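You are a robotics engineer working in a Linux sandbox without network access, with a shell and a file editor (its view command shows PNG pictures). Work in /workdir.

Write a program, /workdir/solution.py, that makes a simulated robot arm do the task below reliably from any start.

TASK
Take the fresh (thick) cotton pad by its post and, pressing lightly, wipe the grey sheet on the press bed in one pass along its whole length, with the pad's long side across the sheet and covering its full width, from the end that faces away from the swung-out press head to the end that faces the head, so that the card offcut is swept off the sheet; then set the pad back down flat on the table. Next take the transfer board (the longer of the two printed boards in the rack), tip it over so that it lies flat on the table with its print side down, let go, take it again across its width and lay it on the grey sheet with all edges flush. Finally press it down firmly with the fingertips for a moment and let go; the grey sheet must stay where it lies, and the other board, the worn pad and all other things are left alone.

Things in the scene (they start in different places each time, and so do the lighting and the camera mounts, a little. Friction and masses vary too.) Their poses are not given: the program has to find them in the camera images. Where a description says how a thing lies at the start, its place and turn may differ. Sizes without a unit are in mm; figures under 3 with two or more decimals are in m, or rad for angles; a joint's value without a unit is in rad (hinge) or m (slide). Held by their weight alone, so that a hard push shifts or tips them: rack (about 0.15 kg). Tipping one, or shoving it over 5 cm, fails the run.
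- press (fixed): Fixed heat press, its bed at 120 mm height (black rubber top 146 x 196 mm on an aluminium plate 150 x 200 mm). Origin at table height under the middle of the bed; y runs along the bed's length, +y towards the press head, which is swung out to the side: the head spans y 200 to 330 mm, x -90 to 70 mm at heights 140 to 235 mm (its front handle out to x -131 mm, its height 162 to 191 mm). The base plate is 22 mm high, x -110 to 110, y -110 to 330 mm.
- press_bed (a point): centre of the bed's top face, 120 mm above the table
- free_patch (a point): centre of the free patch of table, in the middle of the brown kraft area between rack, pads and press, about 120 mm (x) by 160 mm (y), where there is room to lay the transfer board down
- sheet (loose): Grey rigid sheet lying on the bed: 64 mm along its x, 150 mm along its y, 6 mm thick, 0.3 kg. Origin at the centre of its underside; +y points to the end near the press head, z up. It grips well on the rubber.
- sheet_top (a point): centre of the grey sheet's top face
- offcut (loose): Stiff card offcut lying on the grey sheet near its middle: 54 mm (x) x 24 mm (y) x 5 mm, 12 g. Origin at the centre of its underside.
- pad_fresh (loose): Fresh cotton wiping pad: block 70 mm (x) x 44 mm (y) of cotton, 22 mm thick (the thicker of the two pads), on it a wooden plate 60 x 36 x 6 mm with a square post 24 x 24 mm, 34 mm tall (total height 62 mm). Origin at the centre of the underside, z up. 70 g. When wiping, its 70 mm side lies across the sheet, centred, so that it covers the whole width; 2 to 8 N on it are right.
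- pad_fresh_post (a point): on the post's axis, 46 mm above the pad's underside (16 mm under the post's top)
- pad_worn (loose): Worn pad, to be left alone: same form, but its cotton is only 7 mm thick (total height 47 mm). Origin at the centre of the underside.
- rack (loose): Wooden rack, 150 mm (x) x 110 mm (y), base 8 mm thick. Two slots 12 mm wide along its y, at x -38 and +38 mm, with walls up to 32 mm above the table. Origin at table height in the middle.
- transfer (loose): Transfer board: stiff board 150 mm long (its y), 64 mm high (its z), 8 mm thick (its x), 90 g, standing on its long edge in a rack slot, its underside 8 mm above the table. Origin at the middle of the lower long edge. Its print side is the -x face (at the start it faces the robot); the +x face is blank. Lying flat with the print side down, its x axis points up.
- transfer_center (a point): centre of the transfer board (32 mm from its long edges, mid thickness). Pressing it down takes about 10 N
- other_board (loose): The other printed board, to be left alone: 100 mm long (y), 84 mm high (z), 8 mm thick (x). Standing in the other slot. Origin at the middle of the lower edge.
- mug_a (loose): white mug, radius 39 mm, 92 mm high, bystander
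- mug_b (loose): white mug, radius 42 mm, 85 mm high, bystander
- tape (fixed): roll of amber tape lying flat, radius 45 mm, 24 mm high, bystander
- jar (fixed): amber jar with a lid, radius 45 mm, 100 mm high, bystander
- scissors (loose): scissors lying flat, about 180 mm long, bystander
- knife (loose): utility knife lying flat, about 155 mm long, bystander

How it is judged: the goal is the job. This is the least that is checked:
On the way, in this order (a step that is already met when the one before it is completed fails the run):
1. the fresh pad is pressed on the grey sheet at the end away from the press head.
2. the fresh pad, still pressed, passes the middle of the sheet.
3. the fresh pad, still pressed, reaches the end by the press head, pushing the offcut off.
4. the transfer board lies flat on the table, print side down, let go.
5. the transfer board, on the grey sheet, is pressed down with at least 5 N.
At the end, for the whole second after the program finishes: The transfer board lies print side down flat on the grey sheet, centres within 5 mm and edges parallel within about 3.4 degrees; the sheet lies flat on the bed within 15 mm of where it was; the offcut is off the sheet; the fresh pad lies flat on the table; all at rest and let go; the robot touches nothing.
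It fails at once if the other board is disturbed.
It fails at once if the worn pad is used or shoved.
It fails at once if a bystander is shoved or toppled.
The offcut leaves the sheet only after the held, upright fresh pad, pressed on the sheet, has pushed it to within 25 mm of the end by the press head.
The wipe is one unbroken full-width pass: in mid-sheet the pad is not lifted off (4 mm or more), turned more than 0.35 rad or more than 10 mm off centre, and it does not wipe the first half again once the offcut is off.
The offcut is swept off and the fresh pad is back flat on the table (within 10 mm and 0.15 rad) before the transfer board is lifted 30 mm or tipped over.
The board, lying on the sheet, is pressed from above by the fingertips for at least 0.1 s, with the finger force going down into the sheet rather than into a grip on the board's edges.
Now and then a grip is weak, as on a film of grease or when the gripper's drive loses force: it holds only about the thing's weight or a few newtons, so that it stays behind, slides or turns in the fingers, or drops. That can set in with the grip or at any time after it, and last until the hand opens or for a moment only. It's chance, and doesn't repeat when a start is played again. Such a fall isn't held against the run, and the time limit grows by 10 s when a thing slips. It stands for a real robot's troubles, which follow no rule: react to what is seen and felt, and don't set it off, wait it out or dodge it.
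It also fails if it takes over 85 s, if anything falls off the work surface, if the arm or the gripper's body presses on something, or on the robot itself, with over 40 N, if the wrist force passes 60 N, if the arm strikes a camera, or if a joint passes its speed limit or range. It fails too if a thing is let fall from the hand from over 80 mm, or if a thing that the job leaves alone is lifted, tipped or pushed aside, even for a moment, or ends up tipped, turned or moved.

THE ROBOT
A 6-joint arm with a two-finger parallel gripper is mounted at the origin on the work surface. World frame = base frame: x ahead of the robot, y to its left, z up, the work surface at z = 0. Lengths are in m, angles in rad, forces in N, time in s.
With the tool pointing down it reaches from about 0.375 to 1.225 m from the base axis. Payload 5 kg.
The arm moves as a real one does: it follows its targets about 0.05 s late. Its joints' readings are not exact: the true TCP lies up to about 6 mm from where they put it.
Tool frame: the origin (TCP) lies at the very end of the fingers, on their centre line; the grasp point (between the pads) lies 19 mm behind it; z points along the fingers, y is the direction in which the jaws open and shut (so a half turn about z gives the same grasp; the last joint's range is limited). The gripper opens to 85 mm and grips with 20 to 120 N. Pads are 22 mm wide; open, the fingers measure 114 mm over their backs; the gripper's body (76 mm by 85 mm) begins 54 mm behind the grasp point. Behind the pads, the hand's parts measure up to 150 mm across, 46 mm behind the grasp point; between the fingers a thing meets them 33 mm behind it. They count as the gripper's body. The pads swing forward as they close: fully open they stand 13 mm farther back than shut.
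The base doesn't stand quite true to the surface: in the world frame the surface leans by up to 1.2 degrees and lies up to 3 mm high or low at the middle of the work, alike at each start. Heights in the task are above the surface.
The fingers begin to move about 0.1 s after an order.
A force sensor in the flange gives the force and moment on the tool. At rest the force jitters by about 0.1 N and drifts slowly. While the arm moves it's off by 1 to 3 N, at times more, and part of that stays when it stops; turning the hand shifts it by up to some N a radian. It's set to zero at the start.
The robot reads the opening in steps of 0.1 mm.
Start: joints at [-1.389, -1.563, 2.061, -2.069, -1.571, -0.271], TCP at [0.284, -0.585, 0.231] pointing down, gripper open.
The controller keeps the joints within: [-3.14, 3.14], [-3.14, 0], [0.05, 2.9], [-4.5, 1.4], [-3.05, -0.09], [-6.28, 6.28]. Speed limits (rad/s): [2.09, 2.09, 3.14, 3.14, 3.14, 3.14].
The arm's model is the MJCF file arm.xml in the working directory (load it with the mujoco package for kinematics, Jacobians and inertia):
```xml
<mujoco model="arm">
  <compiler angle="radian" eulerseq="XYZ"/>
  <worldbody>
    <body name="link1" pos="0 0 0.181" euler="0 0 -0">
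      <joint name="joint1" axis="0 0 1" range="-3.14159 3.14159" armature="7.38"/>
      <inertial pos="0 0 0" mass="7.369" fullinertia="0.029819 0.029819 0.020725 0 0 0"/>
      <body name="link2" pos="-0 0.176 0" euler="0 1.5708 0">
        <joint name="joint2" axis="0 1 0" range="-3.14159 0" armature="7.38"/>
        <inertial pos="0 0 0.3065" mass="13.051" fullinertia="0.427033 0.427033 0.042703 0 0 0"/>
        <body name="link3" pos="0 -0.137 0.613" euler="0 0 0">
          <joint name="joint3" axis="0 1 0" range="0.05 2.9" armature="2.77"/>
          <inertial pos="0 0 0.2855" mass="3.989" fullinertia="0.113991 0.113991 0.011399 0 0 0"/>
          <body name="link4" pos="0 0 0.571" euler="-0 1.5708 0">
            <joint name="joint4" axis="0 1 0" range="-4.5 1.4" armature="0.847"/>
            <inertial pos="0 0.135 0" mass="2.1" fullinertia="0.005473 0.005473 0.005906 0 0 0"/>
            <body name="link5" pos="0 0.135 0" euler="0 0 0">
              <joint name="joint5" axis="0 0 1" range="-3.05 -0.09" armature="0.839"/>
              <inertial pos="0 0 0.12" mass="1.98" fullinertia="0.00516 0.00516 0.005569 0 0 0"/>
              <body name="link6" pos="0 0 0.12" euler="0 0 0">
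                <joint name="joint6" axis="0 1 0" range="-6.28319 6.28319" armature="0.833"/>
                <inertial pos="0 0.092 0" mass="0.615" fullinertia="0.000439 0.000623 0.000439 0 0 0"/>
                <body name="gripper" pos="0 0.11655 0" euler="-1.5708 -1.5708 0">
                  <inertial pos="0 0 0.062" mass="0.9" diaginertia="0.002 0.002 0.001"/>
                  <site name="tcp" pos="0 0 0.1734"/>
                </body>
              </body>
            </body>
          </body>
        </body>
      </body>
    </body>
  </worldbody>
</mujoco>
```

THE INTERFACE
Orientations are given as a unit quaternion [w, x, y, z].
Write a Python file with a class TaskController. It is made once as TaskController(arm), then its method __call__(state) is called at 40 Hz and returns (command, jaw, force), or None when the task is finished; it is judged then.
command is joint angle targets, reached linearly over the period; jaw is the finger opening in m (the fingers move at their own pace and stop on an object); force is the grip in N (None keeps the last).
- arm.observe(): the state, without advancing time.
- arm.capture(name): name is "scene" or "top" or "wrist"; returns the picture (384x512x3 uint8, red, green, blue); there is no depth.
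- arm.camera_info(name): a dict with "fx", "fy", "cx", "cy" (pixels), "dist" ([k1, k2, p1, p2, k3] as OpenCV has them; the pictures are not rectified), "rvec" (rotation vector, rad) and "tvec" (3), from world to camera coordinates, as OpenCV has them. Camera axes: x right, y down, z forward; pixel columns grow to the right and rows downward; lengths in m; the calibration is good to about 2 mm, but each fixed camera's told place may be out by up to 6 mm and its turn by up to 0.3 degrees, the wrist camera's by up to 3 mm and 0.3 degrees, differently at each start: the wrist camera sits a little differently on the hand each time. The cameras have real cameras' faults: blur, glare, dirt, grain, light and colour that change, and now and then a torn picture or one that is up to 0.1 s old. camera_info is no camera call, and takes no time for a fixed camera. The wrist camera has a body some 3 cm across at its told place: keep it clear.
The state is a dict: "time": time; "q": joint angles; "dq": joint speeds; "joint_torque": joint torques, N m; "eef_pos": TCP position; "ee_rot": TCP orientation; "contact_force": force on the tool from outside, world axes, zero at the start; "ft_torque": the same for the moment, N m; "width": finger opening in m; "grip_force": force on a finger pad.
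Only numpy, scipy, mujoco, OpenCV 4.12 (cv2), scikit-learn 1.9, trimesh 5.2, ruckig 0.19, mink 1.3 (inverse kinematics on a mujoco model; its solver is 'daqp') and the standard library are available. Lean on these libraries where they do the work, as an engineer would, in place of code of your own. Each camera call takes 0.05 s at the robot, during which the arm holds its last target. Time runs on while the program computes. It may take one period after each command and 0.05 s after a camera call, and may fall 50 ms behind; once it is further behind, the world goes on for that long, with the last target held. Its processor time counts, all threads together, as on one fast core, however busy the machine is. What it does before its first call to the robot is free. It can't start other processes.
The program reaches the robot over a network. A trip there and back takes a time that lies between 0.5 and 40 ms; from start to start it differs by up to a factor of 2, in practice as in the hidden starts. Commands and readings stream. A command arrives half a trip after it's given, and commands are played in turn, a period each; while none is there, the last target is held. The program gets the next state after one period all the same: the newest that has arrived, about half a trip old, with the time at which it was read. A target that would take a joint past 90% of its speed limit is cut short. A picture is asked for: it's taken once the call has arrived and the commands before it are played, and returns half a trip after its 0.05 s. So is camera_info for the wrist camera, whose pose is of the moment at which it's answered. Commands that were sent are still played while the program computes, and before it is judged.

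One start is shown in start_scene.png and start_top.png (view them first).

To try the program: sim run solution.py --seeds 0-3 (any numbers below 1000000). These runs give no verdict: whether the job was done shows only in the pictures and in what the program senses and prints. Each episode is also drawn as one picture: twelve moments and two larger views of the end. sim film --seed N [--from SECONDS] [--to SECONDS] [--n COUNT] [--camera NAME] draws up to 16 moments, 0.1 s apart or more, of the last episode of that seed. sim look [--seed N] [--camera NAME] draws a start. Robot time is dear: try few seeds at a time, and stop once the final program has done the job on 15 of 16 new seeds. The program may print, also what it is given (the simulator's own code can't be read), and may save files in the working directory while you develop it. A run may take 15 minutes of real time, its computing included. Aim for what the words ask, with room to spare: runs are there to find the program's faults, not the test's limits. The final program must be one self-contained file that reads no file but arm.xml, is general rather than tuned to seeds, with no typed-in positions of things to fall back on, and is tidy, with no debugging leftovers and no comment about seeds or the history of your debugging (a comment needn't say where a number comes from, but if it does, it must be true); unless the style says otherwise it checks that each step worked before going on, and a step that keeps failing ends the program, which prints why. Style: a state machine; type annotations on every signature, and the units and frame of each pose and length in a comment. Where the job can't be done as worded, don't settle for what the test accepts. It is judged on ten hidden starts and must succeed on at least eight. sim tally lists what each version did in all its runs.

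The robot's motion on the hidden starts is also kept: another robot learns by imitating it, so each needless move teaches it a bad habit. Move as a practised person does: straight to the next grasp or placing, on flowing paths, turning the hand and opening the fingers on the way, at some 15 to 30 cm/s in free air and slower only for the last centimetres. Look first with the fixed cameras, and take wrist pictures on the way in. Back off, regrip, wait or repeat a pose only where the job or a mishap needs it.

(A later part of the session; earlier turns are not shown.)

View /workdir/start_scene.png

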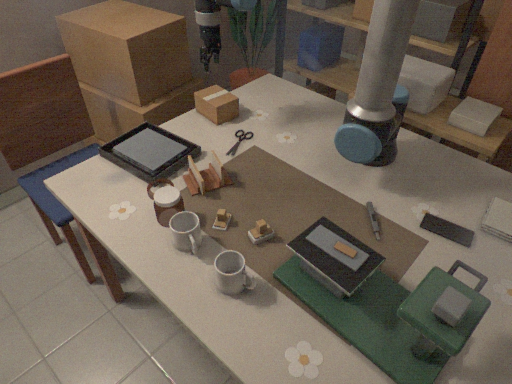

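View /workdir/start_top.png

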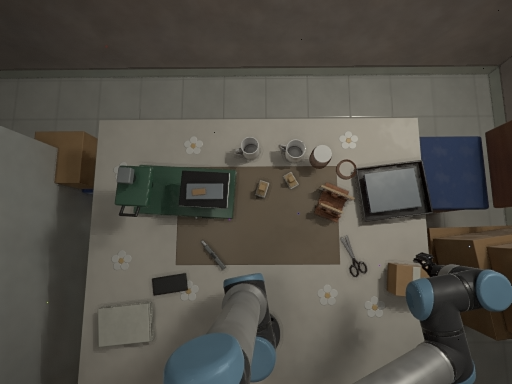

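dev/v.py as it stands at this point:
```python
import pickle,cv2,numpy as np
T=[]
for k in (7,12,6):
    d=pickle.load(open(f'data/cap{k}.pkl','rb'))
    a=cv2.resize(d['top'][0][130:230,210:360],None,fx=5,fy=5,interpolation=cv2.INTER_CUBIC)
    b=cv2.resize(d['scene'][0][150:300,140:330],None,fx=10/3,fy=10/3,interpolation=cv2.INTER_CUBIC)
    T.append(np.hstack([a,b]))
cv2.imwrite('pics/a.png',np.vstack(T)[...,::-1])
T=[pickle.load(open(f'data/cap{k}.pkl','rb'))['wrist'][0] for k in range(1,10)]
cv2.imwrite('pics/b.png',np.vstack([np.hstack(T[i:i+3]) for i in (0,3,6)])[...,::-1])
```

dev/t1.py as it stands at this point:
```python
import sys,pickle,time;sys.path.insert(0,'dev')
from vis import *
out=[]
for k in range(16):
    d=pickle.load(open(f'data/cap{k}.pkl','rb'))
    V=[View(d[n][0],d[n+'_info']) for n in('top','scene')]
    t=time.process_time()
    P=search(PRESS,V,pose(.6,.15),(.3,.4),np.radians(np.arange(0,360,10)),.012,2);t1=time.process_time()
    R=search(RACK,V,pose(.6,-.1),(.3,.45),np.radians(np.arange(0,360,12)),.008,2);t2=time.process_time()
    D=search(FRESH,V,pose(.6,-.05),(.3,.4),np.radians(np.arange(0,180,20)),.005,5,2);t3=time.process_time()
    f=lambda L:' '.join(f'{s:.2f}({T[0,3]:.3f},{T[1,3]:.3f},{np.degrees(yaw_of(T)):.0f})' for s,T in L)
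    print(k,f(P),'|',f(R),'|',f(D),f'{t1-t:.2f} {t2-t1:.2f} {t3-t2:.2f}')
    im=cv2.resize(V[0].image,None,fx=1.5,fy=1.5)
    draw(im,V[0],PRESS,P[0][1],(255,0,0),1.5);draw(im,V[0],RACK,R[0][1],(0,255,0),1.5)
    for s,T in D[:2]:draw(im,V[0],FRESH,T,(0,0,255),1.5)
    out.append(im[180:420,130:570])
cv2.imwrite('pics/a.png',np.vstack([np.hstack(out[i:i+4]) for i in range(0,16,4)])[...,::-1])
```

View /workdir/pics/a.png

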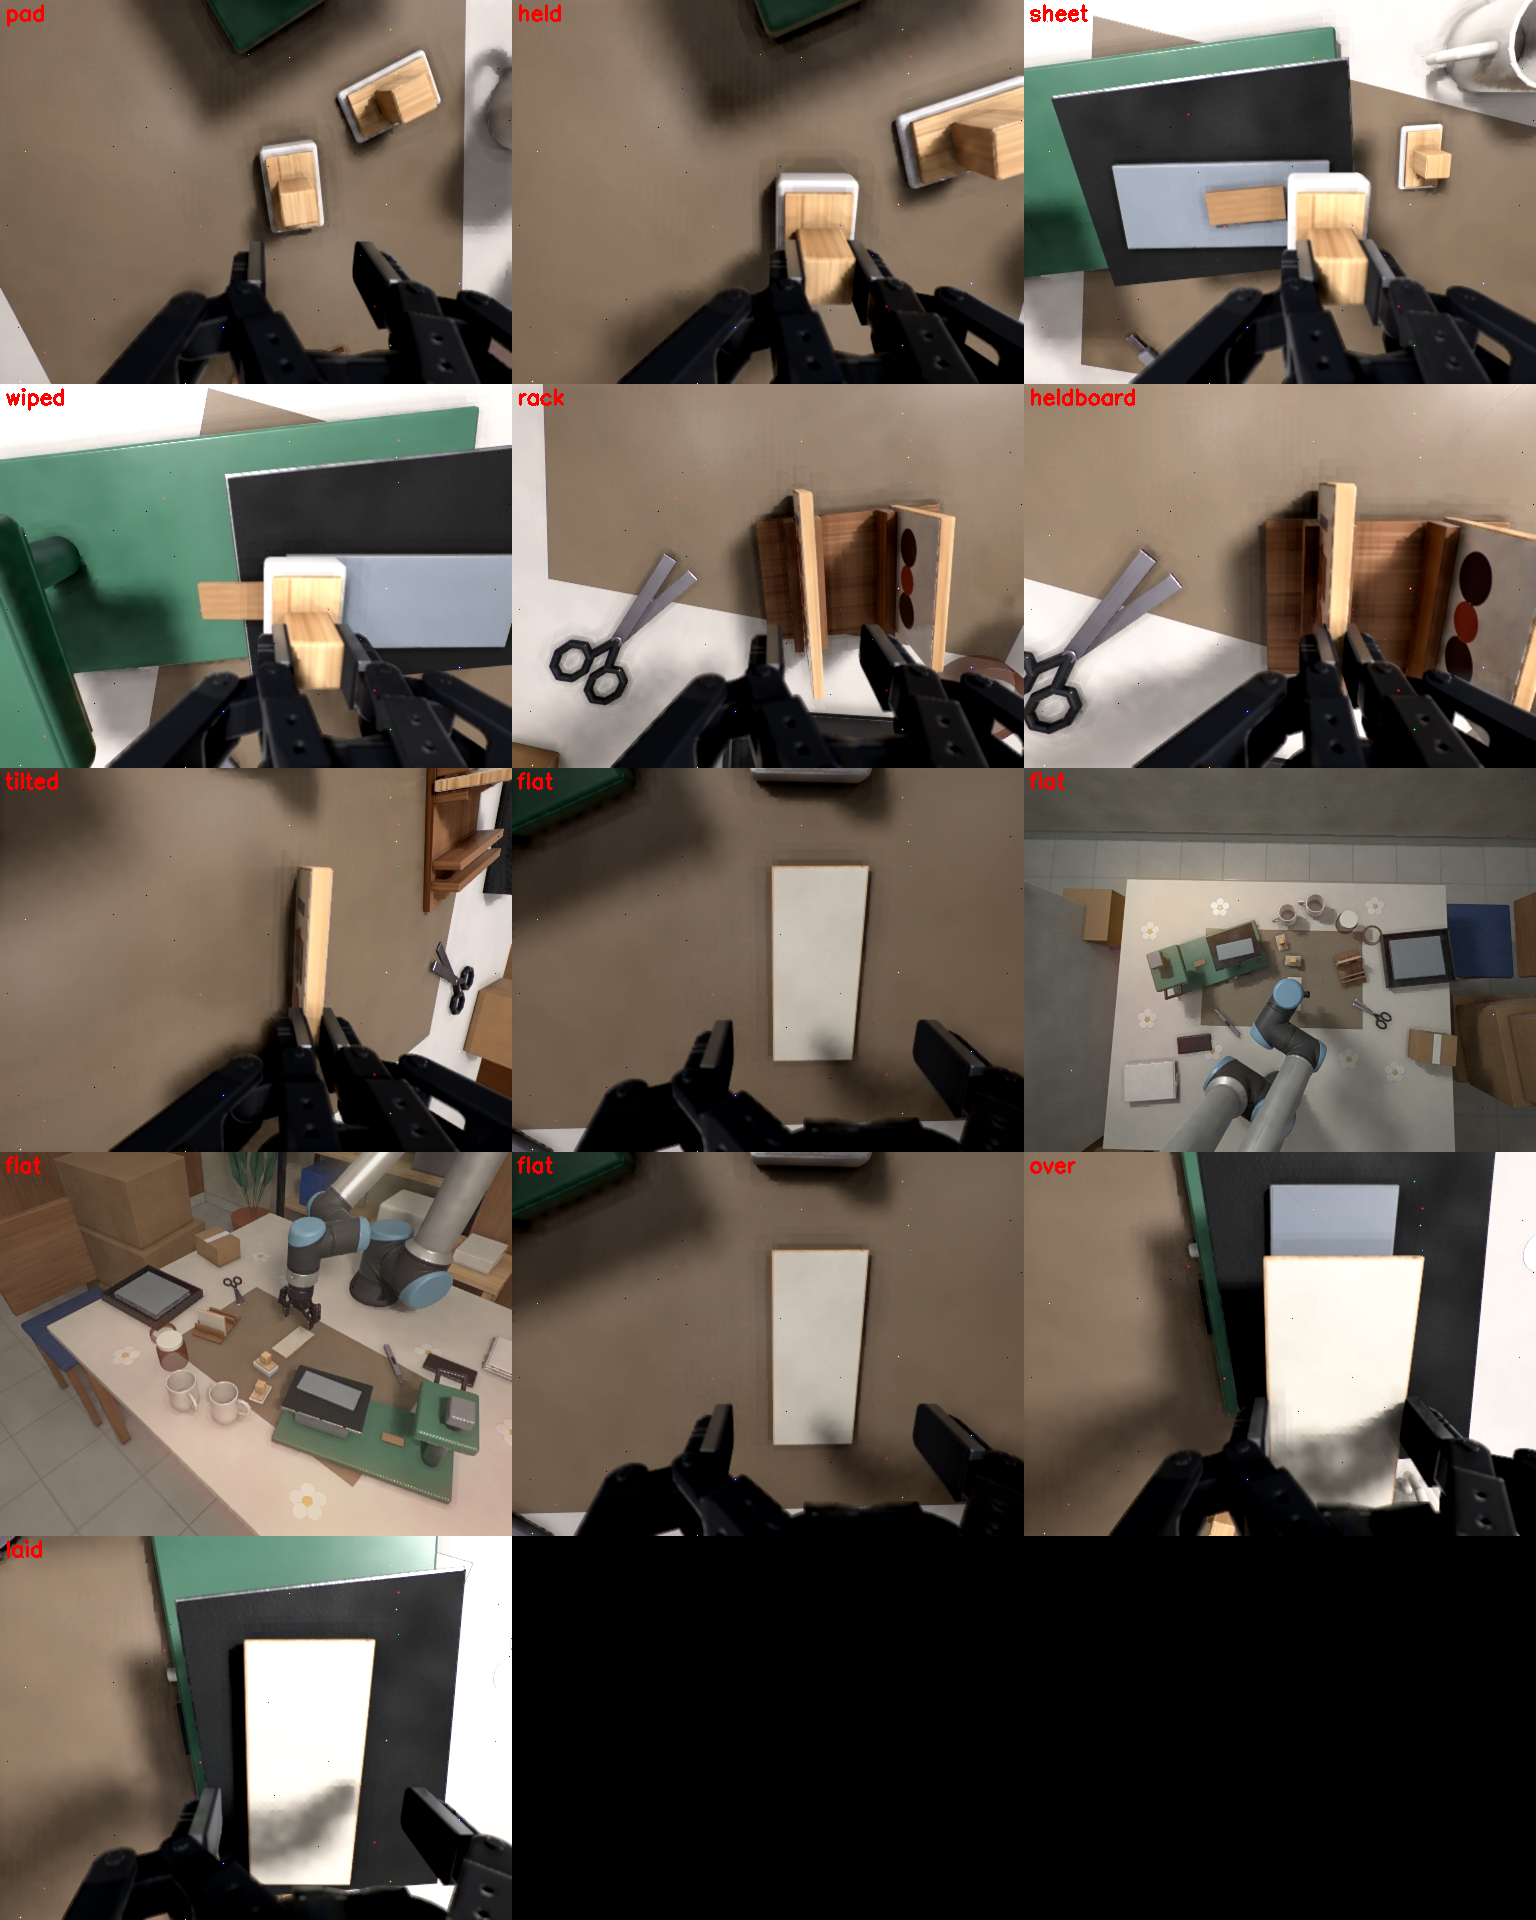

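```bash
cd /workdir; cat > solution.py <<'E'
"""Wipe the sheet on the press, tip the transfer board over and lay it on the sheet.

Units are m, rad, N and s; only the solid models are typed in mm.
Frames:
  table  origin on the work surface under the robot, x ahead, y left, z normal to the surface.
         Every pose, point and height is in this frame unless its comment says otherwise.
  tool   origin at the TCP, z along the fingers, y along the jaws' travel, camera on the +x side.
A "pose" is a 4x4 matrix. A "stance" is the hand's [x, y, z, yaw, pitch, roll] in the table
frame; with all three angles zero the fingers point down and tool x is table x.
"""
from __future__ import annotations

from collections import Counter, deque
from collections.abc import Generator, Iterable, Sequence
from dataclasses import dataclass, replace
from enum import Enum
from typing import Any

import cv2
import mink
import mujoco
import numpy as np
import ruckig
from scipy.spatial.transform import Rotation

cv2.setNumThreads(1)

Array = np.ndarray
Colour = tuple[int, int, int]
Ticks = Generator[None, None, Any]  # yields once per control period

PERIOD = 0.025  # s
X, Y, Z, YAW, PITCH, ROLL = range(6)

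# Calibration of the robot's mount: the surface is z = a x + b y + c (m) in the world frame.
SURFACE_PLANE = (0.0105, 0.0127, -0.0059)
WORK_CENTRE = (0.6, 0.0)  # m, table frame: middle of the region searched for things
WORK_REACH = (0.3, 0.42)  # m, its half extent in x and y

TRAVEL_SPEED, LIFT_SPEED, WIPE_SPEED = 0.27, 0.2, 0.075  # m/s
SIDE_MARGIN, TOP_MARGIN = 0.015, 0.012  # m kept beside and above things in passing
GRIP_FORCE, WIPE_FORCE, PRESS_FORCE = 45.0, 4.8, 11.0  # N
FULL_OPENING = 0.085  # m

# Sizes of the things, m.
BED_TOP, SHEET_TOP = 0.120, 0.126  # above the table
SHEET_LENGTH, SHEET_WIDTH = 0.150, 0.064
BOARD_WIDTH, BOARD_THICKNESS = 0.064, 0.008
POST_WIDTH, PAD_DEPTH, COTTON_WEAR = 0.024, 0.044, 0.015
SLOT_OFFSET, SLOT_FLOOR = 0.038, 0.008  # rack frame: x of a slot, z of its floor

PAD_HOLD = 0.035  # m, TCP above the held pad's underside
EDGE_HOLD = 0.046  # m, TCP above the lower edge of the board held upright
FLAT_HOLD = 0.0015  # m, fingertips above the underside of the board held flat


# ---------------------------------------------------------------- geometry

def pose(x: float = 0.0, y: float = 0.0, z: float = 0.0, yaw: float = 0.0) -> Array:
    """Pose from a translation (m) and a turn about z (rad)."""
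    c, s = np.cos(yaw), np.sin(yaw)
    return np.array([[c, -s, 0, x], [s, c, 0, y], [0, 0, 1, z], [0, 0, 0, 1.0]])


def rigid(rotation: Rotation, translation: Sequence[float]) -> Array:
    """Pose from a rotation and a translation (m)."""
    matrix = np.eye(4)
    matrix[:3, :3], matrix[:3, 3] = rotation.as_matrix(), translation
    return matrix


def apply(frame: Array, points: Any) -> Array:
    """Points (..., 3; m) given in `frame`, expressed in that frame's parent."""
    return np.asarray(points) @ frame[:3, :3].T + frame[:3, 3]


def yaw_of(frame: Array) -> float:
    return float(np.arctan2(frame[1, 0], frame[0, 0]))


def nearest(angle: Any, reference: Any, period: float = 2 * np.pi) -> Any:
    """The equivalent of `angle` that lies closest to `reference` (rad)."""
    return reference + (angle - reference + period / 2) % period - period / 2


def fan(half: float, step: float) -> Array:
    """Angles (rad) from -half to +half in steps of `step`, both given in degrees."""
    return np.radians(np.arange(-half, half + step / 2, step))


def stance(x: float, y: float, z: float, yaw: float, roll: float = 0.0) -> Array:
    return np.array([x, y, z, yaw, 0.0, roll])


def attitude(stances: Array) -> Rotation:
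    """Tool orientation of one or many stances."""
    return Rotation.from_euler("ZYX", stances[..., YAW:] + [0, 0, np.pi])


def tool_pose(hand: Array) -> Array:
    return rigid(attitude(hand), hand[:3])


def stance_of(tool: Array, near_yaw: float) -> Array:
    """Stance of a tool pose, with its yaw unwrapped towards `near_yaw`."""
    yaw, pitch, roll = Rotation.from_matrix(tool[:3, :3] * [1, -1, -1]).as_euler("ZYX")
    return np.array([*tool[:3, 3], nearest(yaw, near_yaw), pitch, roll])


def surface_frame() -> Array:
    """Pose of the table frame in the world frame."""
    a, b, c = SURFACE_PLANE
    return rigid(Rotation.from_rotvec([b, -a, 0.0]), [0.0, 0.0, c])


WORLD_FROM_TABLE = surface_frame()
TABLE_FROM_WORLD = np.linalg.inv(WORLD_FROM_TABLE)


# ---------------------------------------------------------------- solid models

class Prism:
    """Upright convex prism in its model's frame. Arguments in mm, attributes in m."""

    def __init__(self, outline: Array, z0: float, z1: float, top: Colour, side: Colour | None) -> None:
        n = len(outline)
        ring = np.arange(n)
        self.corners = np.vstack([np.c_[outline, [z0] * n], np.c_[outline, [z1] * n]]) / 1000
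        self.faces = [ring, ring + n] + [np.array([i, (i + 1) % n, n + (i + 1) % n, n + i]) for i in ring]
        sides = (np.roll(outline, -1, axis=0) - outline) / 1000
        lengths = np.linalg.norm(sides, axis=1)
        along = np.c_[sides / lengths[:, None], np.zeros(n)]
        self.normals = np.vstack([[0, 0, -1], [0, 0, 1], np.cross(along, [0, 0, 1])])
        self.offsets = np.array([m @ self.corners[f[0]] for m, f in zip(self.normals, self.faces)])
        self.colours = np.array([top, top] + [side or top] * n, float)
        self.centre = self.corners.mean(axis=0)
        self._sides = list(zip(self.corners[n:], along, lengths))

    def rim(self, spacing: float, inset: float = 0.0) -> Array:
        """Rows [point, direction] along the top face's edges, `inset` (m) short of the corners."""
        return np.array([[*(start + s * along), *along] for start, along, length in self._sides
                         for s in np.linspace(inset, length - inset, int(length / spacing) + 2)])

    def hides(self, eye: Array, points: Array) -> Array:
        """Which points (n, 3) the prism hides from `eye`; both in the model's frame."""
        rate = (points - eye) @ self.normals.T + 1e-12
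        crossing = (self.offsets - self.normals @ eye) / rate
        enter = np.where(rate < 0, crossing, 0.0).max(axis=1)
        leave = np.where(rate > 0, crossing, 0.995).min(axis=1)
        return enter < np.minimum(leave, 0.995)


def box(dx: float, dy: float, z0: float, z1: float, top: Colour = (0, 0, 0),
        side: Colour | None = None, x: float = 0.0, y: float = 0.0) -> Prism:
    """Box of footprint dx by dy about (x, y); mm, model frame."""
    square = np.array([[-1, -1], [1, -1], [1, 1], [-1, 1]])
    return Prism(square * [dx / 2, dy / 2] + [x, y], z0, z1, top, side)


def drum(radius: float, z0: float, z1: float, top: Colour, side: Colour | None = None) -> Prism:
    """Cylinder about the z axis; mm, model frame."""
    angles = np.arange(12) * np.pi / 6
    return Prism(radius * np.c_[np.cos(angles), np.sin(angles)], z0, z1, top, side)


@dataclass(frozen=True)
class Model:
    """A thing's shape and rough colours. Its frame has the origin under its middle, z up."""
    parts: Sequence[Prism]
    ground: Colour  # what usually surrounds it
    level: float  # m, model frame: height at which pictures are rectified to look for it
    sharp: int = 0  # parts from this index on have edges crisp enough to measure


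KRAFT, CLOTH, WOOD, COTTON = (115, 98, 80), (185, 178, 165), (190, 145, 98), (180, 175, 168)
GREEN, RUBBER, GREY, BROWN = (58, 98, 72), (45, 43, 43), (125, 130, 135), (130, 85, 58)
CARD, CARD_EDGE, WHITE, AMBER = (195, 185, 165), (200, 160, 115), (215, 212, 205), (115, 80, 65)

PAD = Model([box(70, 44, 0, 22, COTTON), box(60, 36, 22, 28, WOOD), box(24, 24, 28, 62, WOOD)],
            KRAFT, 0.030, sharp=1)
SHEET = Model([box(64, 150, 0, 6, GREY)], RUBBER, 0.006)
PRESS = Model([box(220, 440, 0, 22, GREEN, y=110), box(150, 200, 110, 120, RUBBER),
               box(64, 150, 120, 126, GREY), box(160, 130, 200, 235, GREEN, x=-10, y=265)],
              (150, 138, 122), 0.120)
UPRIGHT_BOARD = Model([box(8, 150, 0, 64, CARD_EDGE, CARD)], BROWN, 0.064)
OTHER_BOARD = Model([box(8, 100, 0, 84, CARD_EDGE, CARD)], BROWN, 0.084)
FLAT_BOARD = Model([box(64, 150, 0, 8, CARD, CARD_EDGE)], KRAFT, 0.008)
RACK = Model([box(150, 110, 0, 8, BROWN)] + [box(7, 110, 8, 32, BROWN, x=x) for x in (-47.5, -28.5, 28.5, 47.5)],
             KRAFT, 0.020)
FULL_RACK = Model([*RACK.parts, box(8, 150, 8, 72, CARD_EDGE, CARD, x=-38),
                   box(8, 100, 8, 92, CARD_EDGE, CARD, x=38)], KRAFT, 0.050)
MUG = Model([drum(42, 0, 92, WHITE, CLOTH), drum(36, 92, 92, (130, 127, 122))], CLOTH, 0.090)
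JAR = Model([drum(45, 0, 85, AMBER), drum(38, 85, 100, WHITE)], CLOTH, 0.090)

Placed = tuple[Model, Array]  # a model and its pose


def finger_setback(opening: float) -> float:
    """How far (m) the fingertips stand behind the TCP at a given opening (m)."""
    return 0.0572 - float(np.sqrt(0.0575 ** 2 - (opening / 2 - 0.0057) ** 2))


def gripper_parts(opening: float) -> list[Prism]:
    """Boxes around the fingers, their linkages and the gripper's front; tool frame."""
    half, back = 500 * opening, 1000 * finger_setback(opening)
    parts = [box(76, 86, -112, -73), box(28, 124 + half / 3, -112, -75)]
    for side in (-1, 1):
        parts += [box(22, 14, -38 - back, -back, y=side * (half + 7)),
                  box(36, 36, -75, -36 - back, y=side * (half + 14))]
    return parts


WRIST_PARTS = [box(90, 90, -173, -112), box(100, 100, -290, -173), box(34, 34, -160, -126, x=78, y=-24)]


def hull_points(parts: Iterable[Prism]) -> Array:
    """Points (m, the parts' frame) around the top and bottom of each part."""
    rings = []
    for part in parts:
        top = part.rim(0.022)[:, :3]
        rings += [top, np.c_[top[:, :2], np.full(len(top), part.corners[0, Z])]]
    return np.vstack(rings)


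# ---------------------------------------------------------------- vision

# Brightness, warmth and greenness from log red, green and blue.
COLOUR_MIX = np.array([[1 / 3, 1 / 3, 1 / 3], [1.2, 0, -1.2], [-1, 2, -1]], np.float32)


def log_colour(image: Array) -> Array:
    """Colour channels in which a change of light only adds a constant."""
    return cv2.transform(cv2.log(image.astype(np.float32) + np.float32(0.15 * image.mean() + 1)), COLOUR_MIX)


def detail(image: Array, valid: Array | None = None) -> Array:
    """Band-passed log colour with its contrast evened out; zero where not valid."""
    colour = cv2.GaussianBlur(log_colour(image), (0, 0), 0.7)
    if valid is None:
        band = colour - cv2.GaussianBlur(colour, (0, 0), 3)
    else:
        cover = cv2.GaussianBlur(valid, (0, 0), 3)[..., None] + 1e-3
        band = (colour - cv2.GaussianBlur(colour * valid[..., None], (0, 0), 3) / cover) * valid[..., None]
    energy = cv2.GaussianBlur(cv2.transform(band * band, np.ones((1, 3), np.float32)), (0, 0), 3)
    return band / np.sqrt(energy + 0.06 ** 2)[..., None]


def extrinsics(info: dict[str, Any]) -> Array:
    """Pose of the table frame in a camera's frame."""
    return rigid(Rotation.from_rotvec(info["rvec"]), info["tvec"]) @ WORLD_FROM_TABLE


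class View:
    """A picture and the camera that took it."""

    def __init__(self, image: Array, lens: dict[str, Any], camera_from_table: Array) -> None:
        self.image, self.lens, self.camera_from_table = image, lens, camera_from_table
        self.eye = np.linalg.inv(camera_from_table)[:3, 3]  # m, table frame
        self.valid = np.ones(image.shape[:2], np.float32)

    def project(self, points: Array) -> Array:
        """Pixels (..., 2) of table-frame points (..., 3). Faster than cv2.projectPoints on grids."""
        local = apply(self.camera_from_table, points)
        depth = np.maximum(local[..., Z], 1e-3)
        x, y = np.clip(local[..., X] / depth, -1.1, 1.1), np.clip(local[..., Y] / depth, -1.1, 1.1)
        k1, k2, p1, p2, k3 = self.lens["dist"]
        r2 = x * x + y * y
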